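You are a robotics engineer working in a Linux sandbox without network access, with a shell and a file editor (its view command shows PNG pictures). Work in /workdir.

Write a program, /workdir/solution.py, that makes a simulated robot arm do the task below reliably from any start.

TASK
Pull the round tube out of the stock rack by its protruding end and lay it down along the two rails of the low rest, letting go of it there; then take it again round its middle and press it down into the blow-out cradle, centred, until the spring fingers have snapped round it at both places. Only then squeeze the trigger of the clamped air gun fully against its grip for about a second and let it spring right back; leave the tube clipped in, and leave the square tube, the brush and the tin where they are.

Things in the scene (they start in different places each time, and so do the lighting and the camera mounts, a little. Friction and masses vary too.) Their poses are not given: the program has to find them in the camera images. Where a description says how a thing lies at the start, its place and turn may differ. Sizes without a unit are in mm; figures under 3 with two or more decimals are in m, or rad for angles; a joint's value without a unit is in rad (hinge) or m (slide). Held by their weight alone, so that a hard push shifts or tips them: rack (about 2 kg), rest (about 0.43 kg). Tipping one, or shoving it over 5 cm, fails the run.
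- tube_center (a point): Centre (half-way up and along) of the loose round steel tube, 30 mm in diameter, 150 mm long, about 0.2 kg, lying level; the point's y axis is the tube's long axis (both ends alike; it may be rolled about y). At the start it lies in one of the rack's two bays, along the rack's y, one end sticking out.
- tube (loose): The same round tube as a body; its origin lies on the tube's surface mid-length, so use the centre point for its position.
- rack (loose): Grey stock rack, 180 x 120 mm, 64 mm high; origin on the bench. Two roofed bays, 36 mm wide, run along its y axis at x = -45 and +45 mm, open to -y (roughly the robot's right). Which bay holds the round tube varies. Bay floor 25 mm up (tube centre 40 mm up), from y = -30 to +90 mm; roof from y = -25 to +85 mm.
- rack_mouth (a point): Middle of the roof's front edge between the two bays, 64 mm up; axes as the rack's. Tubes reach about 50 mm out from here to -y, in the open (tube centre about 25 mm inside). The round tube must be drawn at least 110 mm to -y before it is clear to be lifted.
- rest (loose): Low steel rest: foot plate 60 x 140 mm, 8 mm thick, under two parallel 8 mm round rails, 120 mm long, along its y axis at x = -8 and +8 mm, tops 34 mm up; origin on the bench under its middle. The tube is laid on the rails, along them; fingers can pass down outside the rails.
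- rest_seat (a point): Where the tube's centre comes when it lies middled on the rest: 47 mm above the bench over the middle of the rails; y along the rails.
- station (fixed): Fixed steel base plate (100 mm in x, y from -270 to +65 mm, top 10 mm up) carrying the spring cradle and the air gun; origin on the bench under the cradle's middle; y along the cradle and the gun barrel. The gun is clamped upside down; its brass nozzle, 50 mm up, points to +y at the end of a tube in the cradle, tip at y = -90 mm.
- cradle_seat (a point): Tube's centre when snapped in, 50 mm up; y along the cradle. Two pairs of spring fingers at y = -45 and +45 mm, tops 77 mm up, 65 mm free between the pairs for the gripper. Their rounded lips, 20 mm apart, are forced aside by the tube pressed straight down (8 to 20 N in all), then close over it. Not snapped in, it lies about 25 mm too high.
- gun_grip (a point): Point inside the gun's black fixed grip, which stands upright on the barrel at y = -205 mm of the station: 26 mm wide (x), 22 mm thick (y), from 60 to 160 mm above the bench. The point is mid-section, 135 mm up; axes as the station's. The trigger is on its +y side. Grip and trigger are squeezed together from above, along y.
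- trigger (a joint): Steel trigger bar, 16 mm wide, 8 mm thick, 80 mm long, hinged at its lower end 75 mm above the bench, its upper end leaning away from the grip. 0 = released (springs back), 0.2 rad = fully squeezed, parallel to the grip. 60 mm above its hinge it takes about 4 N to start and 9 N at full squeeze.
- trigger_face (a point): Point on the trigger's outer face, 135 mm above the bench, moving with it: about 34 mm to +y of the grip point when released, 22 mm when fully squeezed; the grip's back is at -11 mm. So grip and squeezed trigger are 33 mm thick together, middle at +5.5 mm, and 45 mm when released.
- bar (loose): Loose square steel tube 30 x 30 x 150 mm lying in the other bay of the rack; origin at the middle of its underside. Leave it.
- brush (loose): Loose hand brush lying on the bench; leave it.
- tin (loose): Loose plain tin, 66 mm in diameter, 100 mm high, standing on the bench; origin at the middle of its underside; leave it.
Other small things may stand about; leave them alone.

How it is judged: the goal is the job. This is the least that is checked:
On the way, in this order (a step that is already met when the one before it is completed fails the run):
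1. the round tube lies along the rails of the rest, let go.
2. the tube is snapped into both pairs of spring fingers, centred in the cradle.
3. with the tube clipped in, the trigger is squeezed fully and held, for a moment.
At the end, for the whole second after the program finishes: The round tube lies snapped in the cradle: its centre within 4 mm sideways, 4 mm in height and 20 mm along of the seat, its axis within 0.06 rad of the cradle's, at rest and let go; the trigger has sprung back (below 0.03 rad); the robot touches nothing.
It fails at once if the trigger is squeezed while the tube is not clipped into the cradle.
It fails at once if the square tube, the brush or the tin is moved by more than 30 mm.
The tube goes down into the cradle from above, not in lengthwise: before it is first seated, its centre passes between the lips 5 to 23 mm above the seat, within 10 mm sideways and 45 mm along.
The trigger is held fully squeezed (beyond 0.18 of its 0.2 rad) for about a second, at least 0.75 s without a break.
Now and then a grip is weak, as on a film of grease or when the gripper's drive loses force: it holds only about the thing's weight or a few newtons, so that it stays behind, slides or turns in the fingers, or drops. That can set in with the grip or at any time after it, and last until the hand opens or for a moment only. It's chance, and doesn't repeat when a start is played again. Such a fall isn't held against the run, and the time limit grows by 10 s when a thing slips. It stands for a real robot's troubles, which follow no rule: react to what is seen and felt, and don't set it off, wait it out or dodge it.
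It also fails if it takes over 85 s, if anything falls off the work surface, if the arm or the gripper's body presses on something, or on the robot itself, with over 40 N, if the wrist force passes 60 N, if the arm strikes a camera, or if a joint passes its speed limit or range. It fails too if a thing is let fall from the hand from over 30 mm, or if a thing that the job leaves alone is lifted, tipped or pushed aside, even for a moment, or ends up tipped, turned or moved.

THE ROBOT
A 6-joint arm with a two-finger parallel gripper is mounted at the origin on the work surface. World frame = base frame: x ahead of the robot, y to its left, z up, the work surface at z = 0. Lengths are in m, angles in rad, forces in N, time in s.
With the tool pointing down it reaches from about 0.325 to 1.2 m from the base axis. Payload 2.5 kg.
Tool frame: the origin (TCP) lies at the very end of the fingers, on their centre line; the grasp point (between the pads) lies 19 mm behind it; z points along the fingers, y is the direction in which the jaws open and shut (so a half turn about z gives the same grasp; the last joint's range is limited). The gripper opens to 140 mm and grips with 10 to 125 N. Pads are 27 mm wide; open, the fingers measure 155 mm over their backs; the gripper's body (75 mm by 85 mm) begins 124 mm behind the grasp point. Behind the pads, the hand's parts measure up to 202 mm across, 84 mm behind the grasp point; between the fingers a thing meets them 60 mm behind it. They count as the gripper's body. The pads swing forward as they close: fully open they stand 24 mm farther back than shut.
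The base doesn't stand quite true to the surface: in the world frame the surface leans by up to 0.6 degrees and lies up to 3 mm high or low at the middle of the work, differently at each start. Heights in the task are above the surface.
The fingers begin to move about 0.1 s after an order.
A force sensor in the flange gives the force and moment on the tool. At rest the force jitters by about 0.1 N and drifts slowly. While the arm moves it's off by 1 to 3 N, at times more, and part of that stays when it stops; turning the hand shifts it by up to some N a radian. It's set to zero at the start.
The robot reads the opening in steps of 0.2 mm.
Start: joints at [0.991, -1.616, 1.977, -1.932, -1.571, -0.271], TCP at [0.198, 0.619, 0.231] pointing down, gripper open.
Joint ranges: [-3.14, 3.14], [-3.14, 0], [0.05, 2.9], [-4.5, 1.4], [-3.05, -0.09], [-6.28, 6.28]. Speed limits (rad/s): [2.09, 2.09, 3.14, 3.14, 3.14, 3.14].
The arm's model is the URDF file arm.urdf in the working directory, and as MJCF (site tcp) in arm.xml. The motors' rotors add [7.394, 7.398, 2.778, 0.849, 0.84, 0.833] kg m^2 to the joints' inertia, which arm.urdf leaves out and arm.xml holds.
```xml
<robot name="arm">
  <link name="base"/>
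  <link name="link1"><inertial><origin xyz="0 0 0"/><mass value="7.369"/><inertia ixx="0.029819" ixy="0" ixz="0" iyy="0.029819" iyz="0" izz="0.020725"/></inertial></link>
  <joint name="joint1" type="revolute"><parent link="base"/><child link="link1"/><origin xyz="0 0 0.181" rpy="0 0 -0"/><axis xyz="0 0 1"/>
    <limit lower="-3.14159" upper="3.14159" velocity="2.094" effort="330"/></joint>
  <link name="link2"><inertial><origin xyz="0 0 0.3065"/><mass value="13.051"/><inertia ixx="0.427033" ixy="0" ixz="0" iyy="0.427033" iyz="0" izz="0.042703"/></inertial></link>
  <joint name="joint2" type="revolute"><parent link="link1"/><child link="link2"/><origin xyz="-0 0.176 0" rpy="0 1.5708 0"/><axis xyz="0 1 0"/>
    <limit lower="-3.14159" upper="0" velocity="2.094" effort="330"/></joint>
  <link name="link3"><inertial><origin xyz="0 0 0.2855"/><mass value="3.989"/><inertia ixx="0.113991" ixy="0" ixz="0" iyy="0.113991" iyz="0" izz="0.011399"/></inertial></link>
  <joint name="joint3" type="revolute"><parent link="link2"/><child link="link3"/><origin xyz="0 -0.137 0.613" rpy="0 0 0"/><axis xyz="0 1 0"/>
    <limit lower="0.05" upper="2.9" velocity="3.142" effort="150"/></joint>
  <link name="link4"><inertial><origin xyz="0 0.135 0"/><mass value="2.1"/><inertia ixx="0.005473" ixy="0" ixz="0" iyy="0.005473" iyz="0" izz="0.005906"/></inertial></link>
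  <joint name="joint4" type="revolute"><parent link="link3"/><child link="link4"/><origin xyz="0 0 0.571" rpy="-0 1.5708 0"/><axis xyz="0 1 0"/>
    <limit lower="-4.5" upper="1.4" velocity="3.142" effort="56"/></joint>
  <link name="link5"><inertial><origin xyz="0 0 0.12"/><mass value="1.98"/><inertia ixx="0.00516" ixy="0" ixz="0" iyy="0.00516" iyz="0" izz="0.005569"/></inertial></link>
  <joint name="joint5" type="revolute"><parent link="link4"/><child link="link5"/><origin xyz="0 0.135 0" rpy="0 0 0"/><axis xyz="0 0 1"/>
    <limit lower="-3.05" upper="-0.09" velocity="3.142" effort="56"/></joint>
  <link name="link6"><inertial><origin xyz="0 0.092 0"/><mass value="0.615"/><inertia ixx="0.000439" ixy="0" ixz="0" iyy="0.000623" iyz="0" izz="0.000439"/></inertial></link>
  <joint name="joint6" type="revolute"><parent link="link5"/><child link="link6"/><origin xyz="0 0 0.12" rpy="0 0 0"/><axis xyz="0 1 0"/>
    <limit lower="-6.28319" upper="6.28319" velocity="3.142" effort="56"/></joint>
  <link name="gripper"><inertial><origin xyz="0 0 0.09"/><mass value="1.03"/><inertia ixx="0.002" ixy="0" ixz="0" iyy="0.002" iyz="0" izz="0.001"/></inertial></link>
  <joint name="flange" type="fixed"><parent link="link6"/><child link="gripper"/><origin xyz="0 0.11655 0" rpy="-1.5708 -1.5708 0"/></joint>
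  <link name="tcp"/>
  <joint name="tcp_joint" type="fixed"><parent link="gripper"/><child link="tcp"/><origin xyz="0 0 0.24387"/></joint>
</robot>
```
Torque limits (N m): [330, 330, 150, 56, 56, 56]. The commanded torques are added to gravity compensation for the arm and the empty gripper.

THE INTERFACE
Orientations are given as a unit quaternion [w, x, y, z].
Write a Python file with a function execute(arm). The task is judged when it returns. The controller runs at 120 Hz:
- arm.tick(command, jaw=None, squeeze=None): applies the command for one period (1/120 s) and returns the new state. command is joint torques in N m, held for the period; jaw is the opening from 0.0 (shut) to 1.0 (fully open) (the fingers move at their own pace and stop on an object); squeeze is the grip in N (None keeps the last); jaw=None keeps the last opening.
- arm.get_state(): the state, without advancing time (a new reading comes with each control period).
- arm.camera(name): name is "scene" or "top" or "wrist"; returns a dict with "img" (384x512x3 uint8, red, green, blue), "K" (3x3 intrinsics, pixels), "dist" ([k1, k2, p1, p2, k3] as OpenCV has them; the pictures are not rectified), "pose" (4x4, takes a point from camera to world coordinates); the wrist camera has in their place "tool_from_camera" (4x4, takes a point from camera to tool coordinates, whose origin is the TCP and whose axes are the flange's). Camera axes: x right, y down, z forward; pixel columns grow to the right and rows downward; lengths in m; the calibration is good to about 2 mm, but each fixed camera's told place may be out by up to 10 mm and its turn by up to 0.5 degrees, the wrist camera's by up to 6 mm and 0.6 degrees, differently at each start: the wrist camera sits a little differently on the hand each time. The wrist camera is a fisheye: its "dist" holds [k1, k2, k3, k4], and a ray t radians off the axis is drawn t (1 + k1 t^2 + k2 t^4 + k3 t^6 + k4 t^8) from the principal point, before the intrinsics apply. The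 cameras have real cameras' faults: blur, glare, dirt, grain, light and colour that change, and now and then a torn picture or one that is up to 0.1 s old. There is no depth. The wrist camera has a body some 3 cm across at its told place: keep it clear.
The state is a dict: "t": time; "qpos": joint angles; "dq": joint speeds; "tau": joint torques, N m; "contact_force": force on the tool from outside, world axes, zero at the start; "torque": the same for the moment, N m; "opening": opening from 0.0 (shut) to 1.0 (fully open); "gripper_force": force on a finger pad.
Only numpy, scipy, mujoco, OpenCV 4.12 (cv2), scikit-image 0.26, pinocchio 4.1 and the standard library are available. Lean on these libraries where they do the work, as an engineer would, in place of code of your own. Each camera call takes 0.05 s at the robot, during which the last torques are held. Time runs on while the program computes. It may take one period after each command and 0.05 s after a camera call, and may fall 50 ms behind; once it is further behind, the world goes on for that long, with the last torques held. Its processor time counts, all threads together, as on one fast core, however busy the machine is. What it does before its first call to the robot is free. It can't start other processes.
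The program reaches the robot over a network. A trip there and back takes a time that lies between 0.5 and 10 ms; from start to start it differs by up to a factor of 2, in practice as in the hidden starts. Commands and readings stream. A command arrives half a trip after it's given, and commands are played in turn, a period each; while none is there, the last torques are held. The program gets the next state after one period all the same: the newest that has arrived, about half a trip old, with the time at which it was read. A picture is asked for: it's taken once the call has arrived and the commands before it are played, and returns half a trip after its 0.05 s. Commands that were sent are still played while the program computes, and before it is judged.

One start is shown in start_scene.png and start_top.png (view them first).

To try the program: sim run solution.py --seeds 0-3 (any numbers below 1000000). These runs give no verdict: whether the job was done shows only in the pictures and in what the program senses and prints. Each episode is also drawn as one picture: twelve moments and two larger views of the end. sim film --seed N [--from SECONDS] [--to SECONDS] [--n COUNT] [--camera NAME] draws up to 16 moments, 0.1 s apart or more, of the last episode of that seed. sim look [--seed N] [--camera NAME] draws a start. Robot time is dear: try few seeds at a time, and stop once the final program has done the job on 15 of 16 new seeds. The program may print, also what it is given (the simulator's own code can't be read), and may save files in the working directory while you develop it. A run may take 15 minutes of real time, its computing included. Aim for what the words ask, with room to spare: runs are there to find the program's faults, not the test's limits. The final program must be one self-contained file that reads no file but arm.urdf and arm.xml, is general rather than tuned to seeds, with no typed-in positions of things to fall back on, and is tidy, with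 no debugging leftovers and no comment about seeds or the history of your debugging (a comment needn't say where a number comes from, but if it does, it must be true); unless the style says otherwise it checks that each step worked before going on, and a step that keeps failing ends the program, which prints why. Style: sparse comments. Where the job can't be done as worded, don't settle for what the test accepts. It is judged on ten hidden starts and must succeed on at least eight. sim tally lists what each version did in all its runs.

```bash
cd /workdir; ls -la; cat arm.xml; sim --help; nproc; python -V
```

View /workdir/start_scene.png

View /workdir/start_top.png

```text
total 472
drwxr-xr-x  3 agent agent   4096 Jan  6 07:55 .
drwxr-xr-x 23 root  root    4096 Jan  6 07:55 ..
-rw-r--r--  1 agent agent   2862 Jan  1  1970 arm.urdf
-rw-r--r--  1 agent agent   1916 Jan  1  1970 arm.xml
drwxr-xr-x  2 agent agent   4096 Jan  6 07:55 pics
-rw-r--r--  1 agent agent 231044 Jan  1  1970 start_scene.png
-rw-r--r--  1 agent agent 226598 Jan  1  1970 start_top.png
<mujoco model="arm">
  <compiler angle="radian" eulerseq="XYZ"/>
  <worldbody>
    <body name="link1" pos="0 0 0.181" euler="0 0 -0">
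      <joint name="joint1" axis="0 0 1" range="-3.14159 3.14159" armature="7.39"/>
      <inertial pos="0 0 0" mass="7.369" fullinertia="0.029819 0.029819 0.020725 0 0 0"/>
      <body name="link2" pos="-0 0.176 0" euler="0 1.5708 0">
        <joint name="joint2" axis="0 1 0" range="-3.14159 0" armature="7.4"/>
        <inertial pos="0 0 0.3065" mass="13.051" fullinertia="0.427033 0.427033 0.042703 0 0 0"/>
        <body name="link3" pos="0 -0.137 0.613" euler="0 0 0">
          <joint name="joint3" axis="0 1 0" range="0.05 2.9" armature="2.78"/>
          <inertial pos="0 0 0.2855" mass="3.989" fullinertia="0.113991 0.113991 0.011399 0 0 0"/>
          <body name="link4" pos="0 0 0.571" euler="-0 1.5708 0">
            <joint name="joint4" axis="0 1 0" range="-4.5 1.4" armature="0.849"/>
            <inertial pos="0 0.135 0" mass="2.1" fullinertia="0.005473 0.005473 0.005906 0 0 0"/>
            <body name="link5" pos="0 0.135 0" euler="0 0 0">
              <joint name="joint5" axis="0 0 1" range="-3.05 -0.09" armature="0.84"/>
              <inertial pos="0 0 0.12" mass="1.98" fullinertia="0.00516 0.00516 0.005569 0 0 0"/>
              <body name="link6" pos="0 0 0.12" euler="0 0 0">
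                <joint name="joint6" axis="0 1 0" range="-6.28319 6.28319" armature="0.833"/>
                <inertial pos="0 0.092 0" mass="0.615" fullinertia="0.000439 0.000623 0.000439 0 0 0"/>
                <body name="gripper" pos="0 0.11655 0" euler="-1.5708 -1.5708 0">
                  <inertial pos="0 0 0.090" mass="1.03" diaginertia="0.002 0.002 0.001"/>
                  <site name="tcp" pos="0 0 0.24387"/>
                </body>
              </body>
            </body>
          </body>
        </body>
      </body>
    </body>
  </worldbody>
</mujoco>usage: sim [-h] {run,look,film,tally} ...

positional arguments:
  {run,look,film,tally}

options:
  -h, --help            show this help message and exit
4
Python 3.13.15
```

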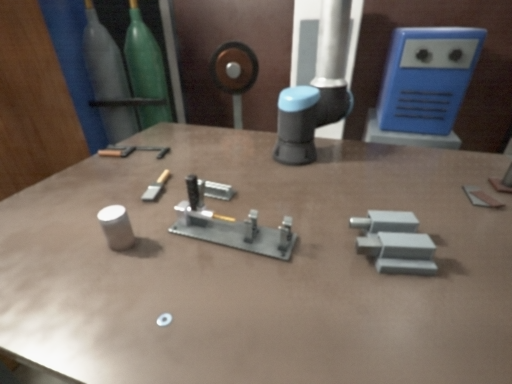

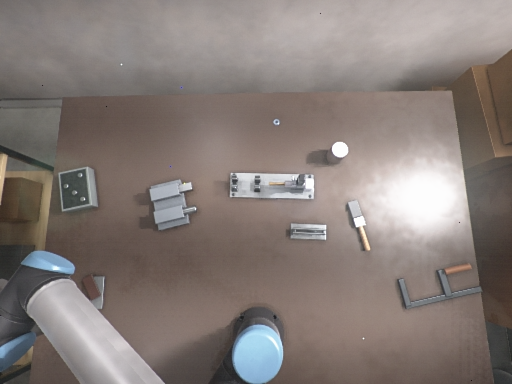

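```bash
cd /workdir; sim run --help; sim look --help; sim film --help; sim tally; ls pics; for s in 0 1 2 3; do sim look --seed $s; done; ls pics
```

```text
usage: sim run [-h] [--seeds SEEDS] [--film] program

positional arguments:
  program

options:
  -h, --help     show this help message and exit
  --seeds SEEDS
  --film
usage: sim look [-h] [--seed SEED] [--camera CAMERA]

options:
  -h, --help       show this help message and exit
  --seed SEED
  --camera CAMERA
usage: sim film [-h] [--seed SEED] [--from START] [--to STOP] [--n N]
                [--camera CAMERA]

options:
  -h, --help       show this help message and exit
  --seed SEED
  --from START
  --to STOP
  --n N
  --camera CAMERA
no runs yet
picture: /workdir/pics/look_1.png
picture: /workdir/pics/look_2.png
picture: /workdir/pics/look_3.png
picture: /workdir/pics/look_4.png
look_1.png
look_2.png
look_3.png
look_4.png
```

```bash
cd /workdir; for s in 0 1 2 3 4 5 6 7; do sim look --seed $s --camera top; done; sim look --seed 0 --camera wrist; python -c "
import cv2,glob
for f in sorted(glob.glob('pics/*')): print(f,cv2.imread(f).shape)"
```

View /workdir/pics/look_1.png

```text
picture: /workdir/pics/look_5.png
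picture: /workdir/pics/look_6.png
picture: /workdir/pics/look_7.png
picture: /workdir/pics/look_8.png
picture: /workdir/pics/look_9.png
picture: /workdir/pics/look_10.png
picture: /workdir/pics/look_11.png
picture: /workdir/pics/look_12.png
picture: /workdir/pics/look_13.png
pics/look_1.png (384, 512, 3)
pics/look_10.png (384, 512, 3)
pics/look_11.png (384, 512, 3)
pics/look_12.png (384, 512, 3)
pics/look_13.png (384, 512, 3)
pics/look_2.png (384, 512, 3)
pics/look_3.png (384, 512, 3)
pics/look_4.png (384, 512, 3)
pics/look_5.png (384, 512, 3)
pics/look_6.png (384, 512, 3)
pics/look_7.png (384, 512, 3)
pics/look_8.png (384, 512, 3)
pics/look_9.png (384, 512, 3)
```

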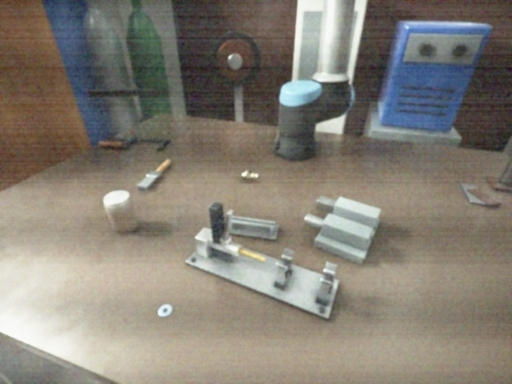

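```bash
cd /workdir; python -c "
import cv2,numpy as np
I=[cv2.imread(f'pics/look_{i}.png') for i in range(5,14)]
cv2.imwrite('m.png',np.vstack([np.hstack(I[i:i+3]) for i in (0,3,6)]))"
```

View /workdir/m.png

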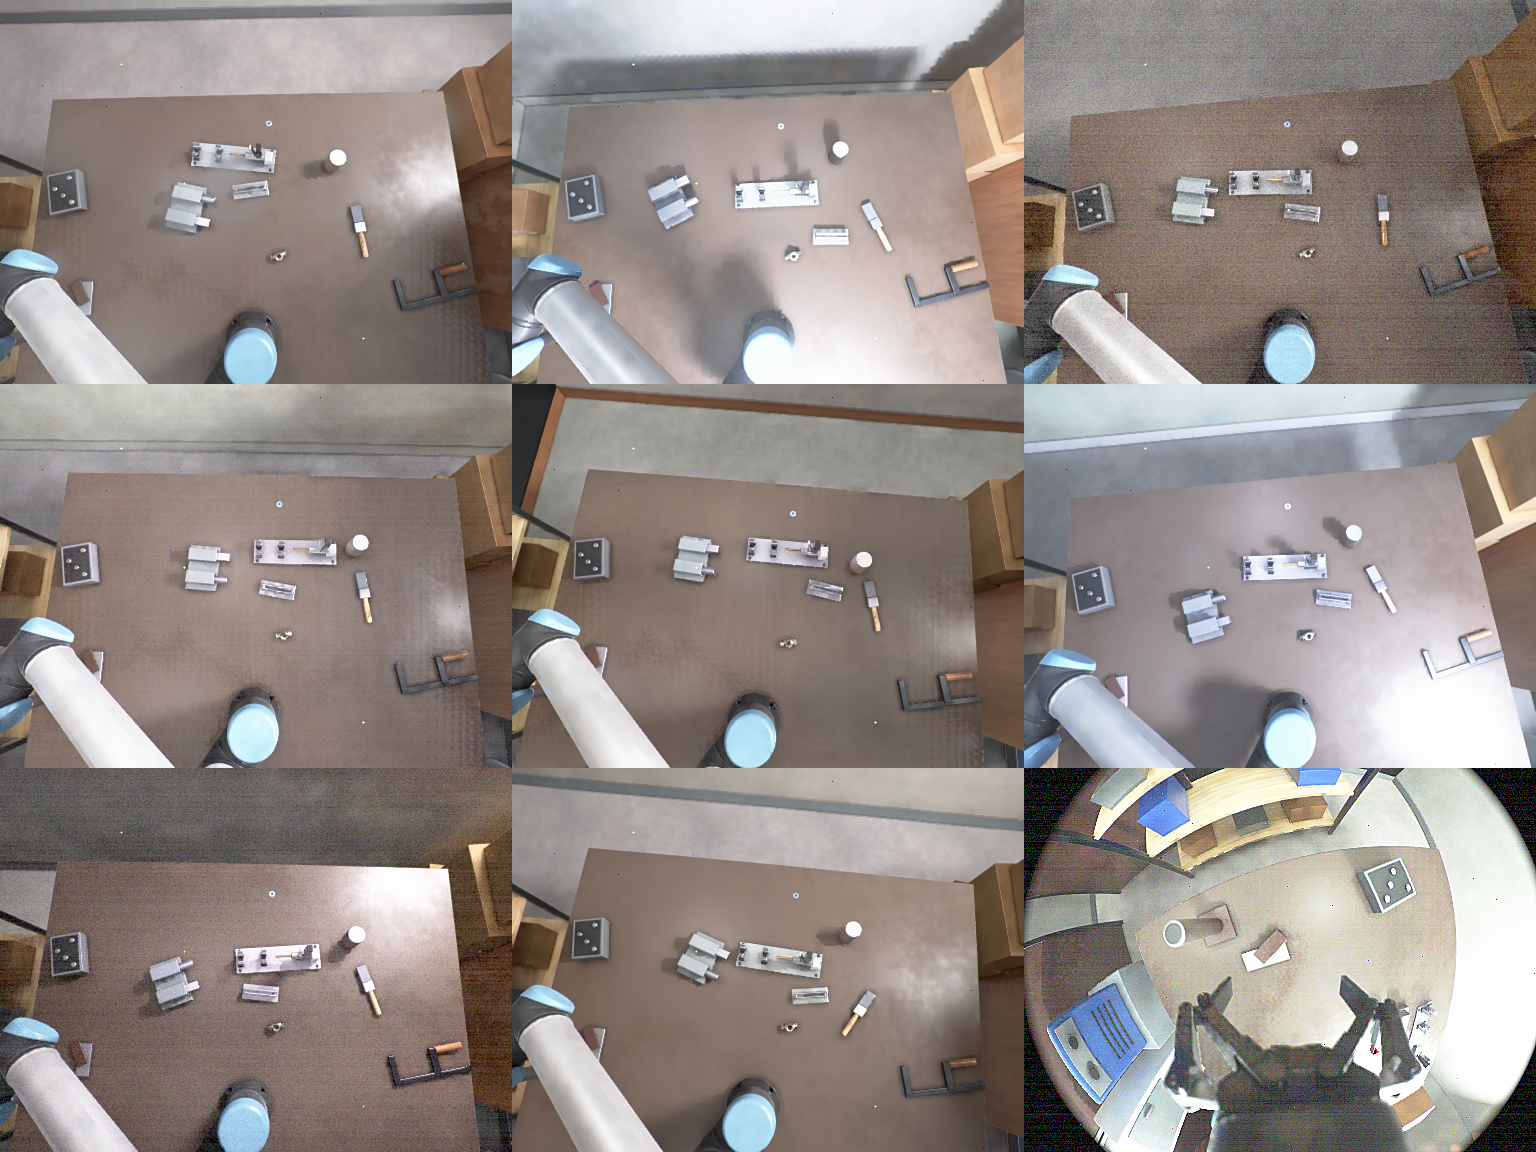

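```bash
mkdir -p /workdir/dev /workdir/data; cd /workdir; cat > dev/c0.py <<'E'
import numpy as np, mujoco, pickle, time
from scipy.spatial.transform import Rotation as Rot
DT=1/120
class R:
    def __init__(s,arm):
        s.arm=arm
        s.m=mujoco.MjModel.from_xml_path('arm.xml'); s.m.opt.gravity[:]=0; s.d=mujoco.MjData(s.m)
        s.st=arm.get_state(); s.q=np.array(s.st['qpos']); s.I=np.zeros(6); s.log=[]; s.jaw=None
    def fk(s,q):
        s.d.qpos[:]=q; mujoco.mj_kinematics(s.m,s.d); mujoco.mj_comPos(s.m,s.d)
        T=np.eye(4); T[:3,3]=s.d.site_xpos[0]; T[:3,:3]=s.d.site_xmat[0].reshape(3,3); return T
    def ik(s,T,q):
        q=q.copy(); J=np.zeros((6,6))
        for i in range(30):
            C=s.fk(q); e=np.r_[T[:3,3]-C[:3,3],Rot.from_matrix(T[:3,:3]@C[:3,:3].T).as_rotvec()]
            if abs(e).max()<1e-6: break
            mujoco.mj_jacSite(s.m,s.d,J[:3],J[3:],0); dq=np.linalg.solve(J,e); q+=dq/max(1,abs(dq).max()/.4)
        return q
    def step(s,q,v,a):
        st=s.st; e=q-st['qpos']; w=18
        s.I+=e*DT
        s.d.qpos[:]=st['qpos']; s.d.qvel[:]=v; s.d.qacc[:]=a+w*w*e+1.7*w*(v-st['dq'])+w**3*.2*s.I
        mujoco.mj_inverse(s.m,s.d); u=s.d.qfrc_inverse.copy()
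        s.st=s.arm.tick(u,jaw=s.jaw); s.q=q
        s.log.append((q,v,a,u,s.st))
    def move(s,T,dur):
        q0=s.q; q1=s.ik(T,q0); n=int(dur/DT)
        for i in range(1,n+1):
            x=i/n; s.step(q0+(q1-q0)*(10*x**3-15*x**4+6*x**5),(q1-q0)*30*x*x*(1-x)**2/dur,(q1-q0)*60*x*(1-x)*(1-2*x)/dur**2)
    def hold(s,t):
        for i in range(int(t/DT)): s.step(s.q,np.zeros(6),np.zeros(6))
def pose(p,yaw,tilt=0):
    T=np.eye(4); T[:3,3]=p; T[:3,:3]=(Rot.from_euler('z',yaw)*Rot.from_euler('x',np.pi)*Rot.from_euler('y',tilt)).as_matrix(); return T
def execute(arm):
    r=R(arm); shots=[]
    def shot(n):
        c=arm.camera(n); c['name']=n; c['T']=r.fk(r.st['qpos']); c['st']=r.st; shots.append(c); r.hold(.03); return c
    print(r.st); print(r.fk(r.q))
    for n in ('top','scene','wrist'):
        c=shot(n); print({k:v for k,v in c.items() if k not in('img','st','T')})
    for i in range(3): shot('top'); shot('scene')
    T=r.fk(r.q); yaw=np.arctan2(T[1,0],T[0,0]); print(yaw)
    yaw=0 if abs(yaw)<1.57 else np.pi
    r.move(pose([.6,.25,.22],yaw),2); r.hold(.3); shot('wrist')
    for p in ([.65,.1,.2],[.7,0,.2],[.7,-.15,.21],[.55,-.1,.2]):
        r.move(pose(p,yaw),1); r.hold(.3); shot('wrist')
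    r.jaw=0.; r.hold(1.5); shot('wrist'); r.jaw=.4; r.hold(1); shot('wrist')
    pickle.dump((shots,r.log),open('data/c0.pkl','wb'))
E
time sim run dev/c0.py --seeds 0
```

```text
seed 0: ran (12.62 s, 0.07 s of it while the program computed)
  peaks (forces smoothed over 0.04 s; joint_speed as a share of its limit): {'wrist_N': 1.5, 'joint_speed': 0.39}
  printed:
    {'t': 0.0, 'qpos': array([ 0.99099863, -1.6159312 ,  1.97830482, -1.93160975, -1.57079937,
           -0.27100305]), 'dq': array([ 5.43534130e-04, -3.13873931e-04, -1.09638774e-03, -4.52739568e-04,
           -9.02195291e-04, -3.47635517e-05]), 'tau': array([ 1.73144255e-02, -4.05993554e+01, -4.45820522e+01, -4.25347812e+00,
           -9.39661246e-03,  2.39167149e-03]), 'contact_force': array([0., 0., 0.]), 'torque': array([-4.41592719e-05, -6.21335064e-04,  3.75852042e-04]), 'gripper_force': 0.0, 'opening': 0.9996285714285713}
    [[ 3.03906368e-01  9.52701523e-01 -8.52736613e-04  1.97228610e-01]
     [ 9.52700706e-01 -3.03907283e-01 -1.31414397e-03  6.18766731e-01]
     [-1.51113983e-03 -4.13026054e-04 -9.99998773e-01  2.30349722e-01]
     [ 0.00000000e+00  0.00000000e+00  0.00000000e+00  1.00000000e+00]]
    {'K': array([[313.136,   0.   , 255.148],
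           [  0.   , 312.776, 190.724],
           [  0.   ,   0.   ,   1.   ]]), 'dist': array([-0.05472,  0.0615 ,  0.0004 ,  0.00075, -0.02051]), 'pose': array([[-0.02767479, -0.97625132,  0.21486617,  0.28458154],
           [-0.99958419,  0.02876813,  0.00196232, -0.02672705],
           [-0.00809702, -0.21472252, -0.97664153,  1.22271826],
           [ 0.        ,  0.        ,  0.        ,  1.        ]]), 'name': 'top'}
    {'K': array([[279.38133333,   0.        , 253.79333333],
           [  0.        , 279.38133333, 196.044     ],
           [  0.        ,   0.        ,   1.        ]]), 'dist': array([0., 0., 0., 0., 0.]), 'pose': array([[-0.31618447,  0.51860608, -0.79440237,  1.09955537],
           [ 0.94856362,  0.18689689, -0.255532  ,  0.17812935],
           [ 0.01595089, -0.83433644, -0.55102475,  0.50708647],
           [ 0.        ,  0.        ,  0.        ,  1.        ]]), 'name': 'scene'}
    {'K': array([[170.4 ,   0.  , 255.5 ],
           [  0.  , 170.48, 191.5 ],
           [  0.  ,   0.  ,   1.  ]]), 'dist': array([-0.0129, -0.0052,  0.    ,  0.    ]), 'tool_from_camera': array([[-4.74223358e-04, -9.71831312e-01, -2.35677058e-01,
             7.92775600e-02],
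           [ 9.99999835e-01, -5.37554154e-04,  2.04469115e-04,
            -7.00524113e-03],
           [-3.25398670e-04, -2.35676922e-01,  9.71831406e-01,
            -2.24255709e-01],
           [ 0.00000000e+00,  0.00000000e+00,  0.00000000e+00,
             1.00000000e+00]]), 'name': 'wrist'}
    1.2620056707846996
seed 0 drawn, picture: /workdir/pics/film_1_0.png
1 run

real	0m40.851s
user	0m0.030s
sys	0m0.019s
```

```bash
cd /workdir; cat > dev/v0.py <<'E'
import pickle,numpy as np,cv2
S,L=pickle.load(open('data/c0.pkl','rb'))
W=[s for s in S if s['name']=='wrist'][1:]
I=[s['img'][...,::-1] for s in W]+[S[0]['img'][...,::-1]]*2
cv2.imwrite('m.png',np.vstack([np.hstack(I[i:i+3]) for i in (0,3,6)]))
np.set_printoptions(precision=3,suppress=True,linewidth=200)
for l in L[::15]:
    st=l[4]; print('%.3f'%st['t'],(l[0]-st['qpos'])*1e3,l[3].round(1),st['contact_force'].round(1),round(st['opening'],3),round(st['gripper_force'],1))
E
python dev/v0.py; python -c "import matplotlib"
```

View /workdir/m.png

```text
0.058 [-0.001 -0.002  0.002 -0.001  0.001 -0.002] [-0.2  0.2  0.2  0.   0.   0. ] [0.1 0.1 0.1] 1.0 0.0
0.450 [-0.046 -0.03  -0.076  0.048  0.024  0.037] [-0.1  0.  -0.4 -0.1  0.1  0.1] [-0.2 -0.7  0.1] 1.0 0.0
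0.733 [ 0.005 -0.085 -0.092 -0.25   0.194 -0.008] [-2.   0.4 -0.  -0.1  0.1  0.1] [-0.5 -0.1 -0.6] 1.0 0.0
0.858 [ 0.518 -0.006 -0.009  0.008  0.048 -0.242] [-9.   1.5 -0.2 -0.  -0.2  0.3] [-0.6 -0.6  0. ] 1.0 0.0
0.983 [ 1.544  0.005  0.02   0.133  0.015 -0.706] [-12.7   1.9   0.2  -0.   -0.2   0.5] [-1.5  0.4 -0.8] 1.0 0.0
1.108 [ 2.737 -0.052  0.009  0.156  0.04  -1.198] [-14.6   1.6   0.1  -0.1  -0.2   0.6] [-0.9  1.2 -0.8] 1.0 0.0
1.233 [ 3.936 -0.087 -0.025  0.134  0.084 -1.776] [-14.5   1.    0.   -0.1  -0.2   0.6] [-0.6  1.  -0.6] 1.0 0.0
1.358 [ 5.042 -0.083 -0.031  0.136  0.076 -2.24 ] [-13.1   0.9   0.3   0.   -0.2   0.5] [ 0.2  2.8 -1.3] 1.0 0.0
1.483 [ 5.868 -0.089 -0.058  0.157  0.082 -2.589] [-10.7   0.1   0.5   0.   -0.1   0.5] [1.8 0.6 0.3] 1.0 0.0
1.608 [ 6.404 -0.084 -0.082  0.169  0.029 -2.847] [-7.1 -0.2  0.7  0.1 -0.1  0.3] [2.6 1.1 0.5] 1.0 0.0
1.733 [ 6.545 -0.109 -0.093  0.152  0.004 -2.945] [-2.9 -1.2  0.5  0.1  0.   0.2] [ 4.9 -0.3 -0.3] 1.0 0.0
1.858 [ 6.28  -0.075 -0.073  0.14  -0.035 -2.849] [ 1.8 -2.   0.6  0.1  0.   0. ] [ 5.4 -3.3 -0.5] 1.0 0.0
1.983 [ 5.697 -0.016 -0.081  0.122 -0.049 -2.598] [ 5.9 -2.1  0.3  0.1  0.1 -0.2] [ 4.8 -3.9 -0.4] 1.0 0.0
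2.108 [ 4.741 -0.005 -0.103  0.101 -0.086 -2.198] [ 8.7 -2.3  0.4  0.1  0.1 -0.3] [ 5.1 -3.9 -0.2] 1.0 0.0
2.233 [ 3.617  0.009 -0.076  0.075 -0.102 -1.695] [11.  -2.   0.3  0.1  0.2 -0.4] [ 4.7 -4.4 -0. ] 1.0 0.0
2.358 [ 2.401  0.019 -0.061  0.058 -0.122 -1.125] [11.1 -1.8  0.2  0.1  0.1 -0.4] [ 4.3 -5.1 -0.8] 1.0 0.0
2.483 [ 1.307  0.019 -0.041  0.043 -0.116 -0.647] [ 9.6 -1.5  0.2  0.1  0.1 -0.3] [ 4.6 -5.9 -1. ] 1.0 0.0
2.608 [ 0.483  0.042 -0.051  0.004 -0.07  -0.287] [ 4.9 -0.3  0.1  0.1  0.1 -0.2] [ 5.  -5.1 -0.4] 1.0 0.0
2.733 [ 0.273  0.041 -0.043 -0.005 -0.025 -0.172] [ 0.4  0.   0.  -0.   0.  -0. ] [ 4.6 -4.5 -0.4] 1.0 0.0
2.858 [ 0.201  0.004 -0.017  0.016  0.007 -0.101] [-0.2  0.1  0.1  0.  -0.  -0. ] [ 4.5 -4.5 -0.2] 1.0 0.0
2.983 [ 0.092  0.003 -0.018  0.024  0.028 -0.07 ] [-0.4 -0.  -0.   0.   0.   0. ] [ 4.8 -4.4 -0.2] 1.0 0.0
3.167 [ 0.346  0.007 -0.036  0.056 -0.028  0.304] [-10.4   2.9   0.1  -0.1  -0.2  -0.8] [ 4.2 -3.7 -0.7] 1.0 0.0
3.292 [ 1.619 -0.211 -0.058  0.264  0.105  1.52 ] [-14.8   3.8   0.5  -0.2  -0.2  -1.2] [ 3.7 -3.3 -0.4] 1.0 0.0
3.417 [ 2.848 -0.378 -0.12   0.474  0.147  2.731] [-12.7   3.1   0.6  -0.1  -0.2  -1.1] [ 3.3 -3.8  0.2] 1.0 0.0
3.542 [ 3.494 -0.463 -0.146  0.553  0.098  3.351] [-5.   0.5  0.4 -0.  -0.1 -0.5] [ 4.9 -4.6 -1.6] 1.0 0.0
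3.667 [ 3.339 -0.418 -0.135  0.503  0.008  3.192] [ 4.1 -1.7 -0.   0.   0.1  0.3] [ 4.1 -5.  -0.3] 1.0 0.0
3.792 [ 2.427 -0.283 -0.109  0.381 -0.063  2.353] [11.4 -3.   0.1  0.2  0.2  0.9] [ 4.7 -6.5 -0.2] 1.0 0.0
3.917 [ 1.148 -0.1   -0.07   0.171 -0.102  1.177] [12.9 -3.8 -0.2  0.2  0.2  1. ] [ 4.7 -5.5 -1.1] 1.0 0.0
4.042 [ 0.194  0.05  -0.042  0.049 -0.107  0.323] [ 5.  -0.7  0.2  0.1  0.1  0.4] [ 4.4 -4.4 -0.1] 1.0 0.0
4.167 [ 0.19   0.034 -0.01   0.063 -0.035  0.313] [-0.   0.3  0.   0.   0.   0. ] [ 4.1 -4.1 -0.2] 1.0 0.0
4.292 [ 0.223  0.001 -0.02   0.069  0.004  0.271] [ 0.1  0.1 -0.2  0.   0.  -0. ] [ 4.3 -3.9 -0.2] 1.0 0.0
4.467 [ 0.069  0.032 -0.008 -0.06   0.077  0.113] [-1.3  1.2 -0.1 -0.   0.  -0.1] [ 4.3 -4.  -0.5] 1.0 0.0
4.592 [ 0.467 -0.23   0.222 -0.003  0.068  0.498] [-8.   5.2 -1.6 -0.1 -0.1 -0.6] [ 4.  -3.7 -0.5] 1.0 0.0
4.717 [ 1.25  -0.663  0.677  0.055  0.031  1.23 ] [-8.9  5.7 -1.9 -0.  -0.1 -0.7] [ 3.6 -4.  -0. ] 1.0 0.0
4.842 [ 1.871 -1.009  0.996  0.052  0.018  1.794] [-6.3  3.8 -1.3 -0.1 -0.1 -0.5] [ 3.9 -4.2 -0. ] 1.0 0.0
4.967 [ 2.041 -1.08   1.111  0.007  0.029  1.973] [-0.8  0.3  0.1  0.   0.  -0.1] [ 4.6 -4.8  0.3] 1.0 0.0
5.092 [ 1.772 -0.947  0.94  -0.031 -0.019  1.691] [ 5.  -3.2  1.1  0.1  0.1  0.3] [ 4.1 -5.1 -1.2] 1.0 0.0
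5.217 [ 1.11  -0.576  0.564 -0.055 -0.054  1.059] [ 8.3 -5.2  1.7  0.1  0.1  0.6] [ 5.5 -6.2  0.2] 1.0 0.0
5.342 [ 0.362 -0.171  0.185 -0.059 -0.08   0.411] [ 7.1 -4.5  1.4  0.1  0.1  0.5] [ 4.5 -5.1 -0.3] 1.0 0.0
5.467 [ 0.046  0.028  0.031 -0.05  -0.057  0.153] [ 0.2  0.4  0.3  0.  -0.  -0. ] [ 4.2 -4.5 -0.1] 1.0 0.0
5.592 [ 0.124 -0.024  0.055  0.009  0.006  0.203] [ 0.4 -0.1  0.   0.   0.   0. ] [ 4.1 -4.6 -0.3] 1.0 0.0
5.717 [ 0.093 -0.03   0.023  0.005  0.024  0.136] [-0.  -0.  -0.1 -0.   0.   0. ] [ 4.4 -4.6 -0.4] 1.0 0.0
5.900 [ 0.171 -0.057  0.033  0.012 -0.068  0.16 ] [-7.2  1.2 -0.9  0.  -0.1 -0.5] [ 4.2 -4.3 -0.1] 1.0 0.0
6.025 [ 1.14  -0.114  0.222 -0.107  0.084  1.123] [-13.9   2.6  -1.3   0.   -0.2  -1.1] [ 4.1 -2.6  0.1] 1.0 0.0
6.150 [ 2.279 -0.259  0.465 -0.196  0.142  2.23 ] [-12.4   1.9  -1.3  -0.   -0.2  -1. ] [ 4.4 -2.8  0.3] 1.0 0.0
6.275 [ 2.975 -0.308  0.63  -0.258  0.11   2.855] [-6.2  1.4 -0.2  0.1 -0.1 -0.5] [ 3.8 -3.9  0. ] 1.0 0.0
6.400 [ 2.963 -0.298  0.606 -0.29   0.03   2.856] [ 2.4 -0.7  0.5  0.   0.   0.1] [ 4.2 -5.  -0.7] 1.0 0.0
6.525 [ 2.285 -0.241  0.45  -0.23  -0.075  2.201] [ 9.1 -2.2  1.  -0.   0.1  0.6] [ 3.9 -6.9 -0.6] 1.0 0.0
6.650 [ 1.205 -0.103  0.205 -0.156 -0.106  1.225] [12.2 -2.6  1.3  0.   0.2  0.9] [ 5.  -6.1 -0.4] 1.0 0.0
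6.775 [ 0.265  0.01   0.033 -0.074 -0.116  0.363] [ 6.7 -1.4  0.7  0.   0.1  0.5] [ 3.9 -5.4 -0.3] 1.0 0.0
6.900 [ 0.148  0.019  0.005 -0.054 -0.041  0.268] [-0.1  0.3  0.1  0.   0.  -0. ] [ 3.7 -4.6  0. ] 1.0 0.0
7.025 [ 0.17  -0.006  0.03  -0.024  0.006  0.245] [-0.   0.2  0.   0.   0.  -0. ] [ 3.9 -4.3 -0.4] 1.0 0.0
7.200 [ 0.044 -0.086  0.107 -0.043  0.042  0.167] [ 0.1 -0.2  0.1  0.   0.   0. ] [ 3.9 -4.1 -0.4] 1.0 0.0
7.325 [ 0.119  0.53  -0.53  -0.031  0.025  0.184] [ -0.4 -14.7   4.9   0.2  -0.1  -0.2] [ 5.9 -5.1 -0.5] 1.0 0.0
7.450 [ 0.307  2.148 -2.148 -0.051  0.024  0.335] [ -0.5 -18.2   6.6   0.2  -0.   -0.2] [ 6.  -4.8 -0.6] 1.0 0.0
7.575 [ 0.504  3.509 -3.467 -0.068  0.017  0.497] [ -0.2 -13.1   5.3   0.2  -0.   -0.1] [ 6.1 -4.8 -1.2] 1.0 0.0
7.700 [ 0.551  4.062 -4.011 -0.048  0.006  0.547] [-0.2 -3.   2.2  0.1 -0.  -0.1] [ 4.6 -4.3 -0.8] 1.0 0.0
7.825 [ 0.502  3.596 -3.641  0.024  0.003  0.481] [-0.4  7.3 -2.3 -0.1  0.   0. ] [ 3.8 -3.7 -0.6] 1.0 0.0
7.950 [ 0.34   2.418 -2.466  0.097  0.008  0.351] [-0.1 14.8 -5.6 -0.2  0.   0.2] [ 2.6 -3.9  0.4] 1.0 0.0
8.075 [ 0.177  0.944 -1.009  0.128 -0.028  0.168] [ 0.1 14.2 -5.8 -0.2  0.   0.2] [ 3.7 -3.6 -0.7] 1.0 0.0
8.200 [ 0.078  0.067 -0.12   0.118 -0.047  0.045] [-0.2  2.1 -0.9 -0.1 -0.   0.1] [ 4.6 -4.9 -0.2] 1.0 0.0
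8.325 [ 0.095  0.166 -0.179  0.027 -0.022  0.048] [-0.   0.1  0.2  0.  -0.   0. ] [ 4.5 -5.3  0.1] 1.0 0.0
8.450 [ 0.067  0.188 -0.195 -0.003 -0.02   0.052] [ 0.1  0.2 -0.1  0.  -0.   0. ] [ 4.5 -4.8  0.3] 1.0 0.0
8.625 [ 0.03   0.089 -0.055  0.087 -0.01   0.093] [-0.  -0.1  0.1  0.   0.   0. ] [ 4.6 -5.1 -0.1] 1.0 0.0
8.750 [-0.     0.081 -0.04   0.     0.018  0.013] [-0.1  0.5  0.   0.   0.   0. ] [ 4.5 -5.  -0.6] 0.915 0.0
8.875 [ 0.011  0.039 -0.06  -0.02   0.011 -0.019] [ 0.  -0.  -0.1 -0.  -0.  -0. ] [ 4.5 -5.1 -0.5] 0.691 0.0
9.000 [ 0.025  0.012 -0.04  -0.016  0.014 -0.026] [ 0.2 -0.1  0.1  0.   0.  -0. ] [ 4.4 -5.  -0.1] 0.469 0.0
9.125 [-0.002  0.012 -0.004 -0.027  0.013 -0.004] [-0.   0.3  0.1  0.   0.  -0. ] [ 4.3 -4.9  0.2] 0.244 0.0
9.250 [-0.015 -0.007  0.005 -0.009  0.016  0.016] [ 0.3  0.3 -0.1 -0.   0.  -0. ] [ 4.2 -5.1  0.2] 0.022 0.0
9.375 [-0.012 -0.006 -0.014 -0.002 -0.012  0.004] [-0.2  0.3  0.1  0.  -0.  -0. ] [ 4.5 -4.9  0.2] 0.0 0.0
9.500 [-0.001 -0.009 -0.007 -0.002 -0.005  0.007] [-0.1 -0.2 -0.1 -0.  -0.   0. ] [ 4.3 -5.1 -0.1] 0.0 0.0
9.625 [ 0.003 -0.031  0.011 -0.011 -0.004 -0.011] [ 0.1  0.2 -0.1 -0.  -0.  -0. ] [ 4.5 -5.   0.2] 0.0 0.0
9.750 [ 0.006  0.014  0.009  0.003  0.008 -0.013] [-0.  0. -0. -0.  0.  0.] [ 4.2 -5.4  0. ] 0.0 0.0
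9.875 [ 0.013  0.027 -0.012  0.019  0.007 -0.005] [ 0.3 -0.4  0.   0.  -0.   0. ] [ 4.4 -5.2  0. ] 0.0 0.0
10.000 [-0.001  0.013  0.004  0.019  0.003  0.011] [ 0.1  0.3  0.1 -0.   0.   0. ] [ 4.4 -5.5  0.2] 0.0 0.0
10.183 [-0.     0.015  0.006 -0.051  0.     0.075] [-0.1  0.2  0.1 -0.  -0.   0. ] [ 4.5 -5.3  0.1] 0.0 0.0
10.308 [-0.014  0.002 -0.001 -0.011 -0.022  0.005] [-0.4  0.1  0.1  0.  -0.  -0. ] [ 4.5 -5.5  0.1] 0.042 0.0
10.433 [ 0.003 -0.027  0.     0.005  0.005 -0.025] [-0.2 -0.3 -0.  -0.  -0.  -0. ] [ 4.6 -5.4  0.1] 0.265 0.0
10.558 [ 0.016 -0.008  0.001  0.016  0.015 -0.022] [ 0.2  0.1 -0.2 -0.  -0.   0. ] [ 4.3 -5.1  0.5] 0.4 0.0
10.683 [-0.005 -0.011 -0.008  0.003 -0.002 -0.004] [-0.  -0.4 -0.1 -0.   0.   0. ] [ 4.7 -5.1  0.4] 0.4 0.0
10.808 [ 0.004  0.011 -0.011 -0.    -0.006  0.01 ] [ 0.1  0.3  0.1  0.   0.  -0. ] [ 4.5 -5.2  0.5] 0.4 0.0
10.933 [ 0.004  0.008  0.001 -0.02  -0.006 -0.007] [-0.1 -0.1  0.  -0.  -0.  -0. ] [ 4.6 -5.2  0.2] 0.4 0.0
11.058 [-0.033 -0.009  0.02   0.008  0.004 -0.023] [ 0.1 -0.  -0.  -0.   0.  -0. ] [ 4.6 -5.4  0.3] 0.4 0.0
11.233 [ 0.018 -0.018  0.047 -0.036  0.006  0.033] [-0.4 -0.1 -0.  -0.  -0.   0. ] [ 4.5 -4.9  0. ] 0.4 0.0
Traceback (most recent call last):
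  File "<string>", line 1, in <module>
    import matplotlib
ModuleNotFoundError: No module named 'matplotlib'
```

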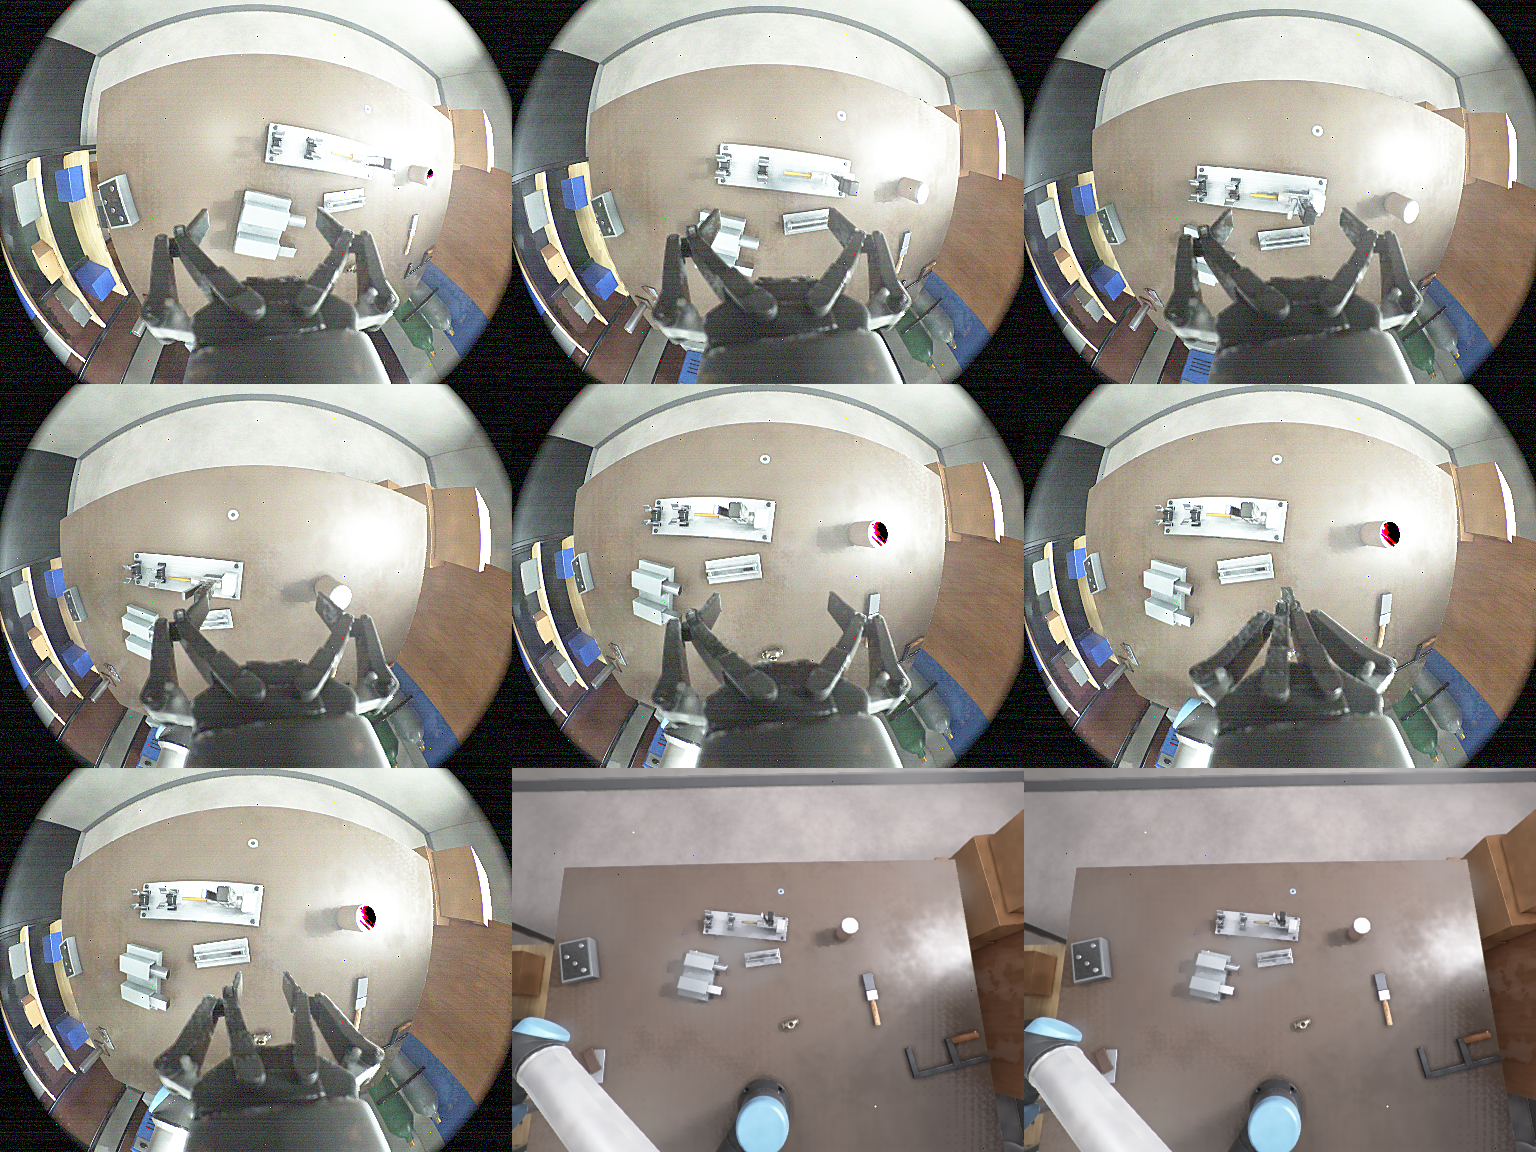

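View /workdir/pics/film_1_0.png

```bash
cd /workdir; cat > dev/v1.py <<'E'
import pickle,numpy as np,cv2
S,L=pickle.load(open('data/c0.pkl','rb'))
def rect(c,img,z):
    X,Y=np.meshgrid(np.arange(1.0,.35,-.001),np.arange(.5,-.5,-.001),indexing='ij')
    P=np.stack([X,Y,X*0+z],-1).reshape(-1,3)
    T=np.linalg.inv(c['pose']); P=P@T[:3,:3].T+T[:3,3]
    uv=cv2.projectPoints(P,np.zeros(3),np.zeros(3),c['K'],c['dist'])[0].reshape(*X.shape,2).astype('f4')
    return cv2.remap(img,uv,None,cv2.INTER_CUBIC)
o=[]
for n in('top','scene'):
    t=[s for s in S if s['name']==n]
    o.append(rect(t[0],np.mean([s['img'] for s in t],0).astype('u1'),.01))
cv2.imwrite('m.png',np.vstack(o)[...,::-1])
E
python dev/v1.py
```

View /workdir/m.png

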